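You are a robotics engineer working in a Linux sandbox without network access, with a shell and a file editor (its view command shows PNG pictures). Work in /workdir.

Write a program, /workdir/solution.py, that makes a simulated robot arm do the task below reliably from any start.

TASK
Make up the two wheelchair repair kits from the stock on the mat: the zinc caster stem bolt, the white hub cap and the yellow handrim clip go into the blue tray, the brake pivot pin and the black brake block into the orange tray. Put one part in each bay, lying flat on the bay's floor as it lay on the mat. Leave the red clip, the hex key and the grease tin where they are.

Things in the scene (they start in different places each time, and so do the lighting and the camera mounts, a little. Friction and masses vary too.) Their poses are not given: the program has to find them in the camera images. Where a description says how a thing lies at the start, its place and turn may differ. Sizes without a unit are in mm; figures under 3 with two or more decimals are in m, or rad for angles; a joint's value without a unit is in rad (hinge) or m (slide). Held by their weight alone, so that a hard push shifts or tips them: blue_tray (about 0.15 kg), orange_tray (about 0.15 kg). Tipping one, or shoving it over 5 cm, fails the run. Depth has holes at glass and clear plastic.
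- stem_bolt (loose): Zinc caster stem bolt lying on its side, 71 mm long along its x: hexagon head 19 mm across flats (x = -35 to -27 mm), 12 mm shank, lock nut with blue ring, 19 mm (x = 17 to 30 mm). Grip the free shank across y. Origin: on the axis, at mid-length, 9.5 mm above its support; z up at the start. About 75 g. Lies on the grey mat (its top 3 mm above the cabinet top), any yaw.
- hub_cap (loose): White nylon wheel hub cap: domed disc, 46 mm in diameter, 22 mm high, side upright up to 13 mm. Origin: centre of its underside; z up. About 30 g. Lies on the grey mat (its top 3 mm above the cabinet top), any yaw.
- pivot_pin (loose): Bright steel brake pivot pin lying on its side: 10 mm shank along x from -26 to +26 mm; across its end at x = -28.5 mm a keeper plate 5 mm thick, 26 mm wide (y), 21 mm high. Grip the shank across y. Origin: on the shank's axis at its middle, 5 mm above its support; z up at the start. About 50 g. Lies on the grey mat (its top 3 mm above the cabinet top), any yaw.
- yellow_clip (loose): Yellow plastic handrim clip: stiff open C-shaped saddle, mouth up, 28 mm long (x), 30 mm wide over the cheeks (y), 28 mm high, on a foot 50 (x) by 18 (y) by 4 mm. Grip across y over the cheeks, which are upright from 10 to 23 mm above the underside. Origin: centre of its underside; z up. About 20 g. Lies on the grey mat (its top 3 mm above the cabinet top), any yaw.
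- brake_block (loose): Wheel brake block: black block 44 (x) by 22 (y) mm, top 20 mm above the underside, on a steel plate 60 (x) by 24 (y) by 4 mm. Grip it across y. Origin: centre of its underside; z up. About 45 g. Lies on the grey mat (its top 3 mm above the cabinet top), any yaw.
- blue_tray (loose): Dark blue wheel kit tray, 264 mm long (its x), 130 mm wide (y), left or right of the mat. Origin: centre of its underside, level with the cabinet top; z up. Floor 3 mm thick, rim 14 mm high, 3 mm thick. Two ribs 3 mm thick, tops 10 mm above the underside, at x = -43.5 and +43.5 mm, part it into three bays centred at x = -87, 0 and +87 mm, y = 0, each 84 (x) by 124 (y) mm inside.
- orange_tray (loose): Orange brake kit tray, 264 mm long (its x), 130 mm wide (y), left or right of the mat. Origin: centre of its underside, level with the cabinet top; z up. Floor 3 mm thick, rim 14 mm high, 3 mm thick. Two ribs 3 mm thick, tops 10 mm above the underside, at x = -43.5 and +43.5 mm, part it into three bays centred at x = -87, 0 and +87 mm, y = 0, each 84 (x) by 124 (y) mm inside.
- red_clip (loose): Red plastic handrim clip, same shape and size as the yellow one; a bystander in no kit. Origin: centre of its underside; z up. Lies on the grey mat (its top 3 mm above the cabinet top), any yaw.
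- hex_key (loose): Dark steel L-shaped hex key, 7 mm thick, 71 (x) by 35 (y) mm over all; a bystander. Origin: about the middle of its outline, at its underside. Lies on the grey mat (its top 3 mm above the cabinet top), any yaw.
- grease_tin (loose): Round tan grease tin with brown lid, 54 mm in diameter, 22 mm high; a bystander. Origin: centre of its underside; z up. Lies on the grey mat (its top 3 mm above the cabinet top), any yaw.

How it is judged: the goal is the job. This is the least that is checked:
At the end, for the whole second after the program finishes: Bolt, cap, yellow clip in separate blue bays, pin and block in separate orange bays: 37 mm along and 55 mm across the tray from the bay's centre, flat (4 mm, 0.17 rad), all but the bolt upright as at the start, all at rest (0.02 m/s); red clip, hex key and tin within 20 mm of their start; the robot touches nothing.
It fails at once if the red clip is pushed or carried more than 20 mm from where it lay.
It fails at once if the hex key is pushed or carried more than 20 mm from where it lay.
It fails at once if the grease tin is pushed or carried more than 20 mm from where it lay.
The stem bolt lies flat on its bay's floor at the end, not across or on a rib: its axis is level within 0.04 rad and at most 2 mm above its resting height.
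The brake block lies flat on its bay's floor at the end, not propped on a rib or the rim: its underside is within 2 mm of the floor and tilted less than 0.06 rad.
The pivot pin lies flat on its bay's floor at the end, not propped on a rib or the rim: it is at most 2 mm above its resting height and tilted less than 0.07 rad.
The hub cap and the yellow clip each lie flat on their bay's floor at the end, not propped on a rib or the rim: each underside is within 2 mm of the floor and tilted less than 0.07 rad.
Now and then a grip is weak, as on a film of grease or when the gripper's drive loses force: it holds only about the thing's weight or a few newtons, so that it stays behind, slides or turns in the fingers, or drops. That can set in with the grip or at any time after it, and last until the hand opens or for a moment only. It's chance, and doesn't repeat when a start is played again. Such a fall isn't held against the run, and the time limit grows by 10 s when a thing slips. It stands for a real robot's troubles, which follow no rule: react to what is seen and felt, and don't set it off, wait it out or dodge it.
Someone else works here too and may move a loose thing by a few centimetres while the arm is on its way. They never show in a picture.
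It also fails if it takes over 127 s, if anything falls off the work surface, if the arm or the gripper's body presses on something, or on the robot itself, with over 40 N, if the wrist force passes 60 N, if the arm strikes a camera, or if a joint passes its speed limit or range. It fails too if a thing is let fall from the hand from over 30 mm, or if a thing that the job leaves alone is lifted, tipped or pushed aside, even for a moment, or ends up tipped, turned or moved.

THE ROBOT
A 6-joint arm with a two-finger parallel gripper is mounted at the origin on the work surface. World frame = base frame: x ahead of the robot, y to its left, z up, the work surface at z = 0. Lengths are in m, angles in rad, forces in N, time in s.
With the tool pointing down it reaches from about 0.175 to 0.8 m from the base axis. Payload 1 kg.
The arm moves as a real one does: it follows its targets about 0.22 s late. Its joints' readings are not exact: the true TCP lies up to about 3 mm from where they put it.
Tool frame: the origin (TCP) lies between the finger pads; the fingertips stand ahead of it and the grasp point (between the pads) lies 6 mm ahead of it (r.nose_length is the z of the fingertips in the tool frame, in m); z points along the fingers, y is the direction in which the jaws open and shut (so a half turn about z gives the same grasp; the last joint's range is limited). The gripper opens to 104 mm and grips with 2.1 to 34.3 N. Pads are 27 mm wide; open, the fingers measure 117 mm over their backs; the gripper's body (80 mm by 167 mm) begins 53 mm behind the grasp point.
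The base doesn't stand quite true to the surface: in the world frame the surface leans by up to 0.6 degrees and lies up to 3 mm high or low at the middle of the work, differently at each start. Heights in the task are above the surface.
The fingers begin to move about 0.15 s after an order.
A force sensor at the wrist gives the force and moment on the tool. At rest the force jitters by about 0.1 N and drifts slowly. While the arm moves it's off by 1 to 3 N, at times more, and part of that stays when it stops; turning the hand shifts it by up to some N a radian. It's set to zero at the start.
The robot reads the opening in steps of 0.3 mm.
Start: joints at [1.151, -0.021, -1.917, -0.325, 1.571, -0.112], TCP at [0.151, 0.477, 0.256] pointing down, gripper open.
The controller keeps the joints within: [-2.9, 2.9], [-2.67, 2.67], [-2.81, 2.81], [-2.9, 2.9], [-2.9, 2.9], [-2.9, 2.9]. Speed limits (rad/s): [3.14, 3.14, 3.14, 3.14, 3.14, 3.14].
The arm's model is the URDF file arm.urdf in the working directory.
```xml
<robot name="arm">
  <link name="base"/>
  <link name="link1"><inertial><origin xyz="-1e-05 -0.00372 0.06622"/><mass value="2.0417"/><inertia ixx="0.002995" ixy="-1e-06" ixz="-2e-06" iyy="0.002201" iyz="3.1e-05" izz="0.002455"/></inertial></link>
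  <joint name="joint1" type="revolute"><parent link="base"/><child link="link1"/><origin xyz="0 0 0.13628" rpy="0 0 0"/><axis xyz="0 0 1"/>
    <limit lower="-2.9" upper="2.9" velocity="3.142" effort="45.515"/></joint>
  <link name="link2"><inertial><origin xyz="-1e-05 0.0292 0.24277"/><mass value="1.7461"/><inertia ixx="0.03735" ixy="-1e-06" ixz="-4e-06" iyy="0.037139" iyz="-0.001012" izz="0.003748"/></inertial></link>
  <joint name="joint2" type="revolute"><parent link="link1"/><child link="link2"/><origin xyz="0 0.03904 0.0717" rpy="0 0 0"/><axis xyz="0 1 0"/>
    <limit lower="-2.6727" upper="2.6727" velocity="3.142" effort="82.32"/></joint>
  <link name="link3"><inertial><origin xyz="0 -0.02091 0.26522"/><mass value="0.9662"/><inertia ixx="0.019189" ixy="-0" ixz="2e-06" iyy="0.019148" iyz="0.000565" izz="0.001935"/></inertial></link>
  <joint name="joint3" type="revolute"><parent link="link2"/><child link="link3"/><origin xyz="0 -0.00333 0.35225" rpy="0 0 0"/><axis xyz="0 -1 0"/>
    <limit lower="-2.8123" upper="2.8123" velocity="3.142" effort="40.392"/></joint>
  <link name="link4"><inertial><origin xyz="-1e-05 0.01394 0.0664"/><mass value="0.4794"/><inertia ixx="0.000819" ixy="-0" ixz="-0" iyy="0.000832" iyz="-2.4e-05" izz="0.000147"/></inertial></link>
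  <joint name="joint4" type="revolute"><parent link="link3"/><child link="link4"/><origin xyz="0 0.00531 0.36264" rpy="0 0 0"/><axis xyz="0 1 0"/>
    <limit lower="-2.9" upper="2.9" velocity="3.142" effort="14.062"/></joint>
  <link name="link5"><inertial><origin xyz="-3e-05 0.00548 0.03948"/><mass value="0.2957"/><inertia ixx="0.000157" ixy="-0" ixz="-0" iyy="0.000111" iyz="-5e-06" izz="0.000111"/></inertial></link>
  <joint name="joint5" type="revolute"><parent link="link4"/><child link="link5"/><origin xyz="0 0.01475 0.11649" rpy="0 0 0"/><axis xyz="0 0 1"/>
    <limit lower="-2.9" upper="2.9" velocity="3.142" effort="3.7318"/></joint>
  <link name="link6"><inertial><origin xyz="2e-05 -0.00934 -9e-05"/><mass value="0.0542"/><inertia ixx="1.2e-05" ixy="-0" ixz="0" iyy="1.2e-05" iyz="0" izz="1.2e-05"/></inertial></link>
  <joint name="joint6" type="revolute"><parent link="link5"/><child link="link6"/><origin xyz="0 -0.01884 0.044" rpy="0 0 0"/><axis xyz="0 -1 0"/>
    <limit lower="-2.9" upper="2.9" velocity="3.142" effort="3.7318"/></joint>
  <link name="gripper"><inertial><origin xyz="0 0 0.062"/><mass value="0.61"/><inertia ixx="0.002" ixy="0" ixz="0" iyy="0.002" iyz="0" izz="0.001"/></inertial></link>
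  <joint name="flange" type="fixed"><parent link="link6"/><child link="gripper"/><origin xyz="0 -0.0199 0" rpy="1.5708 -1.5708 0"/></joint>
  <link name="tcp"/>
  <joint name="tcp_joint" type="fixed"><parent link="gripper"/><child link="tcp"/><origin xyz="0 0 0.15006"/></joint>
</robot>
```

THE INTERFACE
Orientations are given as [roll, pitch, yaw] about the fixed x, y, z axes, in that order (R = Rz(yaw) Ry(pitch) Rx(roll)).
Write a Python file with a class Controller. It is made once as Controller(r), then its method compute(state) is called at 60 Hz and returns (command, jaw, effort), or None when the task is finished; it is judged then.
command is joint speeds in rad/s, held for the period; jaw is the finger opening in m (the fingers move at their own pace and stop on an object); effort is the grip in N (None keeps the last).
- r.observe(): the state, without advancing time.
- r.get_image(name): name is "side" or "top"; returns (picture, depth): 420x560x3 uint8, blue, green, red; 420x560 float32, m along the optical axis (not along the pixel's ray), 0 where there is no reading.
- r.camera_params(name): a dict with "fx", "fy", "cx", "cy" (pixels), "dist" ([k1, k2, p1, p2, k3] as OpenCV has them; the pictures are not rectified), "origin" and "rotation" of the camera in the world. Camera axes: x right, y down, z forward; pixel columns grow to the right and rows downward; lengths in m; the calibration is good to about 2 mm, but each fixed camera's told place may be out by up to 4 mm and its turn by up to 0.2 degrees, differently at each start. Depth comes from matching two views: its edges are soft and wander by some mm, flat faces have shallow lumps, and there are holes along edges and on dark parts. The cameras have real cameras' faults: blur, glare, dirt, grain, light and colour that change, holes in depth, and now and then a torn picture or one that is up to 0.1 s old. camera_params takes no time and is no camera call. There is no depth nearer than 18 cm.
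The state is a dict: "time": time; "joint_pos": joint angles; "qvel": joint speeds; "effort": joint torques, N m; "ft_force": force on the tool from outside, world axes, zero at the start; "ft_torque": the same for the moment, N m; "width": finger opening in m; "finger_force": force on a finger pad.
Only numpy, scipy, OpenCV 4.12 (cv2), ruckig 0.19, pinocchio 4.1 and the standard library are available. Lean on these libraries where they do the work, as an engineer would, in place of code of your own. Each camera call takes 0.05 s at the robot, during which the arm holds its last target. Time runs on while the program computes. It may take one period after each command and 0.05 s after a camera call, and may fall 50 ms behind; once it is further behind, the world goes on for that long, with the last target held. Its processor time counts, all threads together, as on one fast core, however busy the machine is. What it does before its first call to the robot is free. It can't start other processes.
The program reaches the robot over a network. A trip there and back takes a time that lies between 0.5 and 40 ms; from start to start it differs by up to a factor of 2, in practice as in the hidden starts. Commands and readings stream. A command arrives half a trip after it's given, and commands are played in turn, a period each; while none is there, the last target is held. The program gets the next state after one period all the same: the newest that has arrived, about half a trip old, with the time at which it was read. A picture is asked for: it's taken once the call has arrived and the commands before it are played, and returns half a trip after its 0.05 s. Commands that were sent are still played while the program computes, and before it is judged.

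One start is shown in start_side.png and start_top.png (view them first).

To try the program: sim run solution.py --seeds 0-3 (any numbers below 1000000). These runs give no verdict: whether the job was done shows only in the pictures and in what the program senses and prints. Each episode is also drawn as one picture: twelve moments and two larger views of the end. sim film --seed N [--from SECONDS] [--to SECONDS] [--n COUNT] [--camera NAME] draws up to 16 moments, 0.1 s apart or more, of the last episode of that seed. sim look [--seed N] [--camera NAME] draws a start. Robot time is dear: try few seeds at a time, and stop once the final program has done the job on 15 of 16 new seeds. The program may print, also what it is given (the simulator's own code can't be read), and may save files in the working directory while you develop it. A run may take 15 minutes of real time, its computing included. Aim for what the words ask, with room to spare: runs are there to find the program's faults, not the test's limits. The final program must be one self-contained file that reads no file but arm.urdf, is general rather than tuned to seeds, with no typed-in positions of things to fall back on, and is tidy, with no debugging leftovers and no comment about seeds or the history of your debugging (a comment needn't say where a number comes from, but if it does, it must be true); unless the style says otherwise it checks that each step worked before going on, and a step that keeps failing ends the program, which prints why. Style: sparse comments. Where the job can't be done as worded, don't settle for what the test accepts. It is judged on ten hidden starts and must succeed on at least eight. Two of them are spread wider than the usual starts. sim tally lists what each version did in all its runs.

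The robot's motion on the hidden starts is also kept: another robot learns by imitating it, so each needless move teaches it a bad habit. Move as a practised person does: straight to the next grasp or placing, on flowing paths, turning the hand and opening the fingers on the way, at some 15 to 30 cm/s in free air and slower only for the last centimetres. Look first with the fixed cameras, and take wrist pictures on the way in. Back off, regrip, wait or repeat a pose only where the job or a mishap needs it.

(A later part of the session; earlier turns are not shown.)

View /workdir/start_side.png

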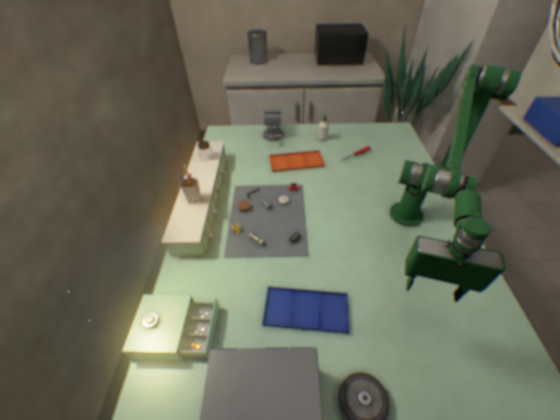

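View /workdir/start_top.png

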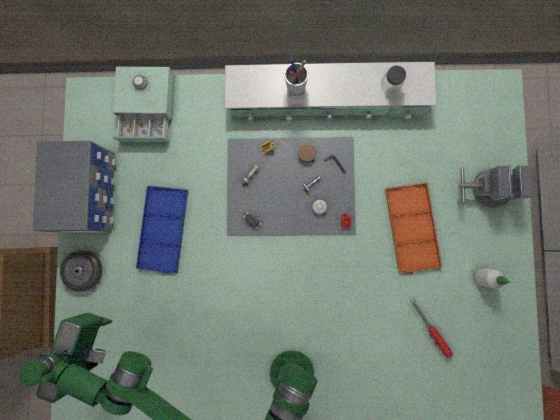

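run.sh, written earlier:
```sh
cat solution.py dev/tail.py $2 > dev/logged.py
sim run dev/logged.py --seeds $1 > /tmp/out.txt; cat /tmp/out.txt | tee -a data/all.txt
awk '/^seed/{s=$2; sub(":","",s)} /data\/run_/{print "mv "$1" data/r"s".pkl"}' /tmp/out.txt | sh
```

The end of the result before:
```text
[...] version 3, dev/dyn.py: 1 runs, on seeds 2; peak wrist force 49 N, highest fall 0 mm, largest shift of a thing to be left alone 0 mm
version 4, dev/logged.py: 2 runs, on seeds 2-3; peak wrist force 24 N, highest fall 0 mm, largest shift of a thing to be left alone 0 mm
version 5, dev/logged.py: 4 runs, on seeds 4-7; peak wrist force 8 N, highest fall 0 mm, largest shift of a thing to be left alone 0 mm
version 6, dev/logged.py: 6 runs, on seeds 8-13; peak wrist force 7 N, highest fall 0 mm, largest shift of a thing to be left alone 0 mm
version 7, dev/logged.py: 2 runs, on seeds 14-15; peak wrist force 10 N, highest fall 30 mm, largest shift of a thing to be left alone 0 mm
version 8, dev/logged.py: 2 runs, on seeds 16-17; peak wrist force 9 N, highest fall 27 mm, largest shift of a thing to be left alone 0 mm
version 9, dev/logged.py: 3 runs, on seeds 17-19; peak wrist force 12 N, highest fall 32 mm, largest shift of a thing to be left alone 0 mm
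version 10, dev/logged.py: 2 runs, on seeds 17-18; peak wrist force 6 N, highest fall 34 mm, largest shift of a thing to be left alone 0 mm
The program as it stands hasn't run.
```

```bash
cd /workdir && sed -n 1092,1110p solution.py; cat dev/run.sh; cat dev/logged.py; sim --help 2>&1 | head -40
```

```text
            yield from self.find(part, views, spot, 90 * MM)

    def inspect(self):
        """Withdraw and see that every part lies in its bay."""
        scene = self.scene
        yield from self.stand_back(self.arm.level.at)
        views = self.look("top", "side")
        for thing in scene.trays + scene.parts:
            fresh = thing in self.unchecked
            verdict = scene.in_place(thing, views, fresh)
            if verdict is False or verdict is None and fresh:
                yield from self.find(thing, views, thing.pose, 70 * MM)
                views = self.look("top", "side")
            self.unchecked.discard(thing)
cat solution.py dev/tail.py $2 > dev/logged.py
sim run dev/logged.py --seeds $1 > /tmp/out.txt; cat /tmp/out.txt | tee -a data/all.txt
awk '/^seed/{s=$2; sub(":","",s)} /data\/run_/{print "mv "$1" data/r"s".pkl"}' /tmp/out.txt | sh
python3 dev/ups.py | tee -a data/ups.txt
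"""Make up the two wheelchair repair kits from the stock on the mat."""
import itertools
from collections import deque, namedtuple
from operator import attrgetter

import cv2
import numpy as np
import pinocchio as pin
import ruckig

cv2.setNumThreads(1)

MM = 0.001
DT = 1 / 60

# Pictures are rectified onto a grid that lies MID above the work surface.
CELL = 2.5 * MM
CORNER = np.array([0.15, -0.62])
GRID = (280, 496)
MID = 12 * MM
TALL = 45 * MM
# Log BGR to lightness, redness and blueness; hue counts more because shadows leave it alone.
OPPONENT = np.float32([[1 / 3, 1 / 3, 1 / 3], [0, -1.2, 1.2], [1.2, -0.6, -0.6]])

FLOOR, RIB, RIM = 3 * MM, 10 * MM, 14 * MM
BAYS = (-87 * MM, 0.0, 87 * MM)
BAY_HALF = np.array([42, 62]) * MM

START = np.array([1.151, -0.021, -1.917, -0.325, 1.571, -0.112])
PAD_HALF = 13.5 * MM
FINGER = 6.5 * MM
MAX_OPENING = 104 * MM
BODY_HALF = np.array([50, 84]) * MM
BODY_ABOVE_TIPS = 64 * MM
REACH = 0.8
WRIST_RANGE = 2.7

# Heights are those of the fingertips above the work surface.
CRUISE = 62 * MM
CARRY = 48 * MM
SPEED = 0.28
CREEP = 10 * MM
EASE = 1.5 * MM
GRIP, WEAK = 16.0, 6.0
RELEASE = 14 * MM
ROOM, MIN_ROOM = 14 * MM, 2 * MM
MAX_TRIES = 6

# A grasp may be set off along or across the pads, and with a smaller gap to the part, to miss a neighbour.
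ALONG = np.array([0, -4, 4, -8, 8]) * MM
ACROSS = np.array([0, -4, 4, -10, 10, -20, 20]) * MM
GAPS = np.array([15, 11, 8, 5]) * MM

NO_POINTS = np.zeros((0, 2))
Prism = namedtuple("Prism", "outline low high tone")
Fit = namedtuple("Fit", "pose score")
SCORE = attrgetter("score")
Plan = namedtuple("Plan", "cost pose opening tips lengthwise room")


class GiveUp(Exception):
    pass


def turned(points, angle):
    c, s = np.cos(angle), np.sin(angle)
    return np.asarray(points) @ np.array([[c, s], [-s, c]])


def to_world(pose, points):
    return pose[:2] + turned(points, pose[2])


def to_local(pose, points):
    return turned(points - pose[:2], -pose[2])


def carried(pose, before, after):
    """Where a pose ends up when the frame that holds it goes from before to after."""
    return np.r_[to_world(after, to_local(before, pose[:2])), pose[2] + after[2] - before[2]]


def apart(a, b):
    return np.linalg.norm(a[:2] - b[:2])


def room_round(pose, half, points):
    """Distance from a rectangle to the nearest point, negative if that is inside."""
    beyond = abs(to_local(pose, points)) - half
    distance = np.linalg.norm(np.maximum(beyond, 0), axis=1) + np.minimum(beyond.max(axis=1), 0)
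    return distance.min(initial=1.0)


def cramp(room):
    return (max(ROOM - room, 0) / (3 * MM)) ** 2 + 100 * (room < MIN_ROOM)


def box(x0, x1, width, low, high, tone=1.0, y=0.0):
    y0, y1 = y - width / 2, y + width / 2
    return Prism(np.array([[x0, y0], [x1, y0], [x1, y1], [x0, y1]]) * MM, low * MM, high * MM, tone)


def disc(diameter, low, high):
    a = np.linspace(0, 2 * np.pi, 20, endpoint=False)
    return Prism(np.c_[np.cos(a), np.sin(a)] * diameter / 2 * MM, low * MM, high * MM, 1.0)


def blur(image, sigma):
    return cv2.GaussianBlur(image, (0, 0), sigma)


def grown(mask, cells):
    return cv2.dilate(np.uint8(mask), np.ones((2 * cells + 1, 2 * cells + 1), np.uint8)) > 0


def halved(image):
    return cv2.resize(image, None, fx=0.5, fy=0.5, interpolation=cv2.INTER_AREA)


def summed(image):
    return cv2.transform(image, np.ones((1, 3)))


def fill(canvas, cells, value):
    cv2.fillConvexPoly(canvas, cv2.convexHull(np.int32(cells[:, ::-1] * 16)), value, shift=4)


def crop(image, centre, half):
    i, j = (centre[:2] - CORNER) / CELL
    return cv2.getRectSubPix(image, (2 * half + 1, 2 * half + 1), (j, i))


def vertex(a, b, c):
    """Where the parabola through three samples peaks, relative to the middle one."""
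    return float(np.clip((c - a) / max(2 * (2 * b - a - c), 1e-9), -0.5, 0.5))


def average(shots):
    """One picture and depth from three; the median leaves out a torn one."""
    (a, b, c), depths = zip(*shots)
    picture = np.maximum(np.minimum(a, b), np.minimum(np.maximum(a, b), c))
    return picture, sum(depths) / np.maximum(sum(np.float32(d > 0) for d in depths), 1)


class Thing:
    """A shape of prisms. Its colour is relative to the mat's; relief weighs its depth against that."""

    def __init__(self, name, prisms, colour, period=np.pi, relief=0.0, base=FLOOR, shiny=False):
        self.name, self.prisms = name, sorted(prisms, key=lambda p: p.high)
        self.colour, self.period = np.float32(colour), period
        self.relief, self.base, self.shiny = relief, base, shiny
        self.corners = np.vstack([p.outline for p in prisms])
        self.radius = np.linalg.norm(self.corners, axis=1).max()
        self.half = int((self.radius + 26 * MM) / CELL)
        self.turns = max(1, round(period * self.radius / (5 * MM)))
        self.pose = None
        self.usual = {}
        self.templates = {}

    def template(self, camera, turn, near):
        """Matched filters for the colour and the height that the camera would see."""
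        lean = np.round(camera.lean(near), 1)
        key = (camera.name, turn % self.turns, *lean)
        if key not in self.templates:
            fine = np.zeros((4 * self.half + 2, 4 * self.half + 2, 2), np.float32)
            for p in self.prisms:
                outline = turned(p.outline, turn * self.period / self.turns)
                low, high = ((outline + lean * (z + self.base - MID)) * 2 / CELL + 2 * self.half + 0.5
                             for z in (p.low, p.high))
                fill(fine, np.vstack([low, high]), (p.tone, (p.low + p.high) / 2))
                fill(fine, high, (p.tone, p.high))
            tone, height = cv2.split(halved(fine))
            filters = []
            for ideal, surround in ((blur(tone, camera.softness), 2.5), (blur(height, 1.5), 4.0)):
                kernel = ideal - blur(ideal, surround)
                filters.append(kernel / np.sum(kernel * ideal))
            self.templates[key] = cv2.merge(filters)
        return self.templates[key]

    def silhouette(self, camera, pose=None):
        pose = self.pose if pose is None else pose
        lean = camera.lean(pose)
        mask = np.zeros(GRID, np.uint8)
        for p in self.prisms:
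            outline = to_world(pose, p.outline) - CORNER
            fill(mask, np.vstack([outline + lean * (z + self.base - MID) for z in (p.low, p.high)]) / CELL, 1)
        return mask

    def holds(self, thing):
        return (abs(to_local(self.pose, thing.pose[:2])) < self.corners.max(axis=0)).all()

    def edge_points(self, above):
        edges = [np.linspace(a, b, int(np.linalg.norm(b - a) / (4 * MM)) + 2)
                 for p in self.prisms if p.high + self.base > above
                 for a, b in zip(p.outline, np.roll(p.outline, 1, axis=0))]
        return to_world(self.pose, np.vstack([NO_POINTS] + edges))


class Tray(Thing):
    def __init__(self, name, colour):
        rims = [box(-132, 132, 3, 0, 14, y=y) for y in (-63.5, 63.5)]
        ends = [box(x - 1.5, x + 1.5, 130, 0, 14) for x in (-130.5, 130.5)]
        ribs = [box(x - 1.5, x + 1.5, 124, 0, 10) for x in (-43.5, 43.5)]
        super().__init__(name, [box(-132, 132, 130, 0, 3)] + rims + ends + ribs, colour, base=0.0)

    def bays_under(self, thing):
        corners = to_local(self.pose, to_world(thing.pose, thing.corners))
        return [bay for bay in BAYS if (abs(corners - [bay, 0]) < BAY_HALF).all(axis=1).any()]

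    def seats(self, part):
        """Whether the part lies in one bay, clear of the ribs and the rim."""
        corners = to_local(self.pose, to_world(part.pose, part.corners))
        return any((abs(corners - [bay, 0]) < BAY_HALF - 2 * MM).all() for bay in BAYS)


class Part(Thing):
    """A kit part, gripped across its y at its origin with the fingertips grip_z above its support."""

    def __init__(self, name, prisms, colour, tray, width, grip_z, **looks):
        super().__init__(name, prisms, colour, **looks)
        self.tray, self.width, self.grip_z = tray, width * MM, grip_z * MM
        self.length = np.ptp(self.corners[:, 0])
        self.tries, self.misses = 0, []


class Camera:
    def __init__(self, name, params, softness, trust):
        self.name, self.softness, self.trust = name, softness, trust
        self.origin = np.array(params["origin"], float)
        self.rotation = pin.rpy.rpyToMatrix(*params["rotation"])
        self.matrix = np.array([[params["fx"], 0, params["cx"]], [0, params["fy"], params["cy"]], [0, 0, 1]])
        self.dist = np.array(params["dist"], float)
        pixels = np.float32(np.dstack(np.meshgrid(np.arange(560), np.arange(420)))).reshape(-1, 1, 2)
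        rays = cv2.undistortPoints(pixels, self.matrix, self.dist).reshape(420, 560, 2)
        self.rays = cv2.transform(rays, self.rotation)

    def lean(self, near):
        """How far a point seems to shift on the grid, per unit of its height."""
        return (near[:2] - self.origin[:2]) / (self.origin[2] - MID)

    def cloud(self, depth):
        depth = depth[::2, ::2]
        points = (self.rays[::2, ::2] * depth[..., None])[depth > 0] + self.origin
        cells = (points[:, :2] - CORNER) / CELL
        return points[((cells > 0) & (cells < GRID)).all(axis=1)]

    def fit_surface(self, depth):
        """The work surface z = a x + b y + c as this camera's depth has it."""
        points = self.cloud(depth)
        terms = np.c_[points[:, :2], np.ones(len(points))]
        plane = np.zeros(3)
        for band in (25, 10, 5, 4):
            near = abs(terms @ plane - points[:, 2]) < band * MM
            plane = np.linalg.lstsq(terms[near], points[near, 2], rcond=None)[0]
        normal = np.r_[-plane[:2], 1]
        self.descent = cv2.transform(self.rays, normal[None])
        self.altitude = np.float32(self.origin @ normal - plane[2])
        return plane

    def rectify_onto(self, plane):
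        grid_to_ground = np.array([[0, CELL, CORNER[0]], [CELL, 0, CORNER[1]], [0, 0, 1]])
        ground_to_ray = np.vstack([np.eye(2, 3), plane + [0, 0, MID]]) - np.outer(self.origin, [0, 0, 1])
        camera_to_grid = np.linalg.inv(self.rotation.T @ ground_to_ray @ grid_to_ground)
        self.maps = cv2.initUndistortRectifyMap(self.matrix, self.dist, camera_to_grid, np.eye(3),
                                                GRID[::-1], cv2.CV_32FC1)


class View:
    """One camera's picture on the grid: colour, height and what the arm leaves in sight."""

    LOG = np.log(np.arange(256, dtype=np.float32) + 12)

    def __init__(self, camera, picture, depth):
        self.camera = camera
        picture = cv2.remap(picture, *camera.maps, cv2.INTER_LINEAR)
        self.colour = cv2.transform(cv2.LUT(picture, self.LOG), OPPONENT)
        read = np.float32(depth > 0)
        height = (camera.altitude + camera.descent * depth) * read
        height, read = (blur(cv2.remap(a, *camera.maps, cv2.INTER_LINEAR), 0.8) for a in (height, read))
        self.height = height / np.maximum(read, 0.05)
        tall = abs(self.height) > TALL
        tall |= (read < 0.5) & grown(tall, 8)
        tall[[0, -1]] = tall[:, [0, -1]] = True
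        self.clear = ~grown(tall, 2)
        self.bench = np.median(self.colour[::8, ::8][self.clear[::8, ::8]], axis=0)
        self.contrast = None

    def sight(self, thing, pose=None):
        """The share of the thing that the arm does not hide."""
        return cv2.mean(self.clear.view(np.uint8), thing.silhouette(self.camera, pose))[0]

    def tray_share(self, tray):
        """1 on the tray's colour, 0 on the bench's."""
        share = cv2.transform(self.colour, tray.colour[None]) - self.bench @ tray.colour
        return np.clip(share / (tray.colour @ tray.colour), 0, 1)

    def tray_evidence(self, tray, centre, half):
        """The steps in the tray's colour, evened out so that those behind dirt on the lens count too."""
        share, clear = crop(self.tray_share(tray), centre, half), crop(np.float32(self.clear), centre, half)
        steps = (share - blur(share * clear, 3) / (blur(clear, 3) + 1e-3)) * clear
        steps *= 0.7 / (blur(abs(steps), 3) + 0.1)
        return cv2.merge([steps, np.zeros_like(steps)])

    def pallor(self, trays):
        """High on the bench's pale green, low on the dull grey mat; and where it is neither tray nor raised."""
        light, red, _ = cv2.split(blur(self.colour - self.bench, 1))
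        covered = grown(sum(tray.silhouette(self.camera) for tray in trays), 3) | grown(self.height > 15 * MM, 1)
        return light - 3 * red, self.clear & ~covered

    def separate(self, sheets):
        """Take the bench, the mat and the trays out of the picture, leaving what lies on them."""
        layers = np.zeros(GRID, np.uint8)
        for k, sheet in enumerate(sheets):
            layers[sheet.silhouette(self.camera) > 0] = k + 1
        flat = self.clear & (self.height < 10 * MM)
        colour, layer, flat = self.colour[2::4, 2::4], layers[2::4, 2::4], flat[2::4, 2::4]
        ground, tones = np.empty_like(self.colour), []
        for k in range(1 + len(sheets)):
            own = flat & (layer == k)
            tones.append(np.median(colour[own if own.any() else layer == k], axis=0))
            rest = colour - tones[k]
            field = np.zeros_like(rest)
            for spread in (0.2, 0.08, 0.05):
                weight = own / (1 + summed((rest - field) ** 2) / spread ** 2) ** 2
                field = blur(rest * weight[..., None], 2) / (blur(weight, 2) + 1e-3)[..., None]
            cv2.copyTo(cv2.resize(field + tones[k], GRID[::-1]), np.uint8(layers == k), ground)
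        self.contrast = self.colour - blur(ground, self.camera.softness)
        self.backdrop = np.float32(tones - tones[1])[layers]
        seams = np.float32(cv2.morphologyEx(layers, cv2.MORPH_GRADIENT, np.ones((3, 3), np.uint8)) > 0)
        self.sure = 1 - np.minimum(1.8 * blur(seams, 1.5 * self.camera.softness), 0.95)

    def evidence(self, thing, taken, centre, half):
        """Colour and height evidence for the thing in a window of the grid."""
        free, sure = crop(np.float32(self.clear & ~taken), centre, half), crop(self.sure, centre, half)
< truncated lines 353-879 >
...rise.aim([height], [0.13], [0.5], end_speed=0.0 if lowest is None else -CREEP)
        while arm.rise.left > 0 if lowest is None else arm.reached > lowest:
            yield
            if self.scene.in_hand:
                touch = arm.push() > (2.5 if arm.rise.left < 0 else 5.0)
            else:
                touch = arm.push() > 6.0 or arm.state["finger_force"] > 0.8
            if touch and arm.reached < 40 * MM:
                arm.rise.hold([arm.reached + EASE])
                return arm.reached
        if lowest is not None:
            arm.rise.hold([arm.reached + EASE / 2])
        return None

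    def ease_off(self, gap):
        """Lift the fingertips off what they touch; friction in the joints holds so small a move back."""
        arm = self.arm
        start, goal = arm.read_height(), arm.reached + gap
        arm.rise.hold([goal + EASE])
        for _ in range(round(0.4 / DT)):
            if arm.read_height() > start + 0.25 * gap:
                break
            yield
        arm.rise.hold([goal])

    def stand_back(self, spot, distance=0.2):
        """Draw the hand aside, inwards from a tray or back from the mat, so that the top camera sees the spot."""
        if abs(spot[1]) > distance:
            way = np.array([0, -np.sign(spot[1]) * distance])
        else:
            way = -spot[:2] * min(distance / np.linalg.norm(spot[:2]), 0.55)
        yield from self.travel(np.r_[spot[:2] + way, self.arm.level.at[2]], CRUISE + 10 * MM, lead=0.0)

    def confirm(self, things):
        """Look on the way in. False if something is not where it was; it has then been found again."""
        scene = self.scene
        views = self.look("top")
        verdicts = {thing: scene.in_place(thing, views) for thing in things}
        if verdicts[things[0]] is None or False in verdicts.values():
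            views += self.look("side")
            verdicts = {thing: verdict or scene.in_place(thing, views) for thing, verdict in verdicts.items()}
        moved = [thing for thing in things if verdicts[thing] is False]
        for thing in moved:
            print(f"The {thing.name} has been moved.")
            yield from self.find(thing, views, thing.pose, 70 * MM)
        return not moved

    def find(self, thing, views, centre, reach):
        for distance in (0.2, 0.27):
            if self.scene.relocate(thing, views, centre, reach):
                return
            yield from self.stand_back(centre, distance)
            views = self.look("top", "side")
            reach += 50 * MM
        if not self.scene.relocate(thing, views, centre, reach):
            raise GiveUp(f"the {thing.name} cannot be found")

    def update(self, things):
        """Use a moment when the hand stands still to see whether these have stayed where they were."""
        views = self.look("top")
        for thing in things:
            verdict = self.scene.in_place(thing, views[:1], fresh=thing in self.unchecked)
            if verdict is False:
                if len(views) == 1:
                    views += self.look("side")
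                verdict = self.scene.relocate(thing, views, thing.pose, 70 * MM)
            if verdict:
                self.unchecked.discard(thing)
            yield

    def pick(self, part):
        """The grasp that holds the part, or None."""
        scene, arm = self.scene, self.arm
        plan = yield from self.approach(part)
        if plan is None:
            return None
        if not ((yield from self.reach_down(part, plan)) and (yield from self.grip(part, plan))):
            print(f"The fingers got no hold of the {part.name}.")
            part.misses.append((plan.tips, plan.lengthwise))
            yield from self.stand_back(part.pose)
            yield from self.find(part, self.look("top", "side"), part.pose, 70 * MM)
            return None
        # The fingers have centred and squared the part.
        hand = arm.level.at
        yaw = hand[2] + plan.lengthwise * np.pi / 2
        yaw += np.pi * round((part.pose[2] - yaw) / np.pi)
        part.pose = np.r_[to_world(hand, to_local(hand, part.pose[:2]) * [1, 0]), yaw]
        scene.in_hand = part
        return plan._replace(pose=hand)

    def approach(self, part):
        """Travel to above the part and make sure of it; the plan for the grasp, if one is still needed."""
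        scene, arm = self.scene, self.arm
        hand_yaw, plan = arm.level.at[2], None
        for _ in range(MAX_TRIES):
            if scene.done(part):
                return None
            plan, before = scene.plan_grasp(part, hand_yaw), plan
            if plan.room < MIN_ROOM:
                raise GiveUp(f"there is no room to grip the {part.name}")
            watch = [part] + [t for t in scene.others(part) if apart(t.pose, part.pose) < 0.14]
            if before is not None and np.allclose(plan.pose, before.pose):
                watch = ()
            if (yield from self.travel(plan.pose, CRUISE, plan.opening, watch)):
                return plan
        raise GiveUp(f"the {part.name} does not stay in one place")

    def reach_down(self, part, plan):
        """Bring the fingertips to gripping height. The cameras give the surface only to some mm, so the
        first grasp feels for it; a flat part or one that has left the mat is also neared by feel."""
        support = self.scene.support(part)
        if self.felt is None:
            contact = yield from self.lower(support + 6 * MM, support - 9 * MM)
            if contact is None or contact > support + 8 * MM:
                return False
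            self.felt = contact - support
            yield from self.ease_off(plan.tips - support)
            return True
        tips = plan.tips + self.felt
        if self.scene.mat.holds(part) and part.grip_z > 2 * MM and plan.room > 7 * MM:
            return (yield from self.lower(tips)) is None
        contact = yield from self.lower(max(tips + 4 * MM, (RIM + self.felt + MM) * (plan.room < 7 * MM)), tips - 2 * MM)
        if contact is not None:
            yield from self.ease_off(EASE)
        return contact is None or contact < tips + 4 * MM

    def grip(self, part, plan):
        """Close on the part and start to lift it, gripping anew if the hold is felt to be weak."""
        arm = self.arm
        height = arm.height
        if plan.lengthwise:
            least, most = 0.5 * part.length, part.length + 3 * MM
        else:
            least, most = part.width - 3 * MM, part.width + (12 if part.misses else 4) * MM
        for _ in range(MAX_TRIES):
            arm.jaw, arm.effort = 0.0, GRIP
            start = arm.state["time"]
            yield
            yield from self.update(self.scene.trays + [p for p in self.scene.parts if p in self.unchecked])
            widths = deque([0.0, MAX_OPENING], maxlen=4)
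            while np.ptp(widths) > 0.5 * MM or arm.state["time"] < start + 0.35:
                widths.append(arm.state["width"])
                yield
            if not least < arm.state["width"] < most:
                break
            self.rise_to(CARRY + part.grip_z)
            while arm.state["finger_force"] > WEAK and arm.height < height + 12 * MM:
                yield
            if arm.state["finger_force"] > WEAK:
                return True
            print(f"The grip on the {part.name} is weak.")
            arm.rise.hold([height])
            arm.jaw = plan.opening
            yield from self.wait(0.35)
        arm.jaw = plan.opening
        yield from self.wait(0.3)
        return False

    def place(self, part, grasp):
        scene, arm = self.scene, self.arm
        while not (yield from self.while_held(self.deliver(part, grasp))):
            spot = arm.pose(np.array(arm.state["joint_pos"]))
            arm.brake()
            if arm.height < arm.reached:
                arm.rise.hold([arm.reached])
            self.rise_to(CRUISE + 10 * MM)
            yield from self.wait(0.6)
            if arm.state["width"] < 3 * MM:
                yield from self.dropped(part, spot)
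                return False
        width = arm.state["width"]
        arm.jaw = min(width + RELEASE, MAX_OPENING)
        part.pose = carried(part.pose, grasp.pose, arm.level.at)
        scene.in_hand = None
        start = arm.state["time"]
        yield
        yield from self.update([t for t in scene.others(part) if scene.mat.holds(t)])
        while arm.state["width"] < width + 4 * MM:
            if arm.state["time"] > start + 2:
                raise GiveUp(f"the fingers do not let go of the {part.name}")
            yield
        return True

    def while_held(self, steps):
        """Run the steps; False as soon as the fingers close further, for the part is then slipping out."""
        held = self.arm.state["width"]
        for _ in steps:
            if self.arm.state["width"] < held - 3 * MM:
                return False
            yield
        return True

    def deliver(self, part, grasp):
        scene, arm = self.scene, self.arm
        held_at = grasp.tips - scene.support(part)
        for _ in range(MAX_TRIES):
            plan = scene.plan_place(part, grasp, arm.state["width"])
            # High enough to clear things even if the part turns in the fingers and hangs down.
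            height = max(CARRY + held_at, scene.tallest_between(part, arm.level.at, plan.pose) + part.radius)
            if (yield from self.travel(plan.pose, height, watch=[part.tray])):
                break
        else:
            raise GiveUp(f"the {part.tray.name} does not stay in one place")
        floor = FLOOR + self.felt
        contact = yield from self.lower(floor + held_at + 3 * MM, floor + part.grip_z - 4 * MM)
        if contact is None:
            return
        if contact > floor + part.grip_z + 5 * MM:
            yield from self.settle(floor + part.grip_z + EASE)
        elif contact < floor + 2 * MM:
            # Fingertips that touch the floor would drag the tray as they open.
            yield from self.ease_off(EASE)

    def settle(self, height):
        """The part has slid or turned in the fingers: hold it loosely and let the floor level it."""
        arm = self.arm
        unloaded = np.median(arm.forces)
        arm.effort = WEAK
        arm.rise.aim([height], [1.5 * CREEP], [0.5])
        yield from self.wait(0.25)
        while arm.reached > height + MM and arm.forces[-1] < unloaded + 10:
            yield
        arm.rise.hold([arm.reached + EASE])

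    def dropped(self, part, spot):
        print(f"The {part.name} slipped from the fingers.")
        self.scene.in_hand = None
        views = self.look("top", "side")
        if apart(spot, part.pose) > 15 * MM or not self.scene.in_place(part, views):
            yield from self.find(part, views, spot, 90 * MM)

    def inspect(self):
        """Withdraw and see that every part lies in its bay."""
        scene = self.scene
        yield from self.stand_back(self.arm.level.at)
        views = self.look("top", "side")
        for thing in scene.trays + scene.parts:
            fresh = thing in self.unchecked
            verdict = scene.in_place(thing, views, fresh)
            if verdict is False or verdict is None and fresh:
                yield from self.find(thing, views, thing.pose, 70 * MM)
                views = self.look("top", "side")
            self.unchecked.discard(thing)

import pickle as _p, time as _t, builtins as _b
_Base=Controller
class _R:
    def __init__(s,r): s.r=r; s.ims=[]; s.nose_length=r.nose_length; s.t=0
    def get_image(s,n):
        x=s.r.get_image(n); s.ims.append((s.t,n,x)); return x
    def __getattr__(s,n): return getattr(s.r,n)
class Controller(_Base):
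    def __init__(s,r):
        s.R=_R(r); s.log=[]; s.offs=[]; s.ev=[]
        globals()['print']=lambda *a: _b.print('%.2f'%s.R.t,*a)
        super().__init__(s.R)
        sc=s.scene
        for nm in ('in_place','relocate'):
            def w(f=getattr(sc,nm),nm=nm):
                def g(th,views,*a,**k):
                    p0=th.pose.copy(); o=f(th,views,*a,**k)
                    if th in s.unchecked and nm=='in_place' and o is not None: s.offs.append((th.name,np.round((sc.fit(th,views,p0,.02).pose-p0)[:2]*1e3).tolist()))
                    s.ev.append((s.R.t,nm,th.name,[v.camera.name for v in views],o,th.pose.copy()))
                    if (nm=='relocate' and (not o or th not in s.unchecked)) or o is False and th not in s.unchecked: print(nm,th.name,[(v.camera.name,round(v.sight(th),2)) for v in views],o,np.round(th.pose,3))
                    return o
                return g
            setattr(sc,nm,w())
    def lower(s,h,d=None):
        o=yield from super().lower(h,d)
        s.ev.append((s.R.t,'lower',h,d,o))
        if d is not None or o is not None: print('lower %.1f ->'%(h*1e3),o and round(o*1e3,1))
        return o
    def pick(s,p):
        s.ev.append((s.R.t,'pick',p.name))
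        o=yield from super().pick(p); print('pick',p.name,o and (round(o.room*1e3),round(o.tips*1e3),o.lengthwise),'w %.1f f %.1f'%(s.arm.state['width']*1e3,s.arm.state['finger_force']),np.round(s.arm.level.at,3)); return o
    def compute(s,st):
        s.R.t=st['time']; t=_t.process_time(); o=super().compute(st); a=s.arm
        s.log.append(dict(st,cpu=_t.process_time()-t,cmd=np.r_[a.level.at,a.height],jaw=a.jaw,reached=a.reached,hand=s.scene.in_hand and s.scene.in_hand.name,p=a.frame(np.array(st['joint_pos'])).translation.copy()))
        if len(s.log)==1: s.first={t.name:t.pose.copy() for t in s.scene.things+s.scene.trays if t.pose is not None}
        if o is None:
            f='data/run_%d_%d.pkl'%(_t.time()*1000,len(s.log))
            for p in s.scene.parts: _b.print('  ',p.name,np.round(to_local(p.tray.pose,p.pose[:2])*1e3),round(float(np.cos(p.pose[2]-p.tray.pose[2])),2),end='')
            _b.print(); _b.print('offs',s.offs)
            _p.dump(dict(log=s.log,ims=[(t,n,cv2.imencode('.png',a)[1],cv2.imencode('.png',np.uint16(np.minimum(b,3)*4000))[1]) for t,n,(a,b) in s.R.ims[:90]],ev=s.ev,first=s.first,**{n+'_p':s.R.camera_params(n) for n in ('top','side')}),open(f,'wb')); _b.print(f)
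        return o

_Logged=Controller
class Controller(_Logged):
    def __init__(s,r):
        super().__init__(r); s.rng=np.random.default_rng(); s.did=set(); s.near=None; s.until=-1
    def compute(s,st):
        o=super().compute(st); p=s.scene.in_hand; a=s.arm
        if o is None: return o
        if p is not None and p.name not in s.did:
            if s.near is None: s.near=s.rng.uniform(.015,.085)
            if apart(a.level.at,p.pose)>.05 and apart(a.level.at,a.level.goal)<s.near:
                s.did.add(p.name); s.near=None; s.until=st['time']+.1; s.w=st['width']+.004; print('INJECT',p.name,np.round(a.level.at,3))
        return (o[0],s.w,o[2]) if st['time']<s.until else o
usage: sim [-h] {run,look,film,tally} ...

positional arguments:
  {run,look,film,tally}

options:
  -h, --help            show this help message and exit
```

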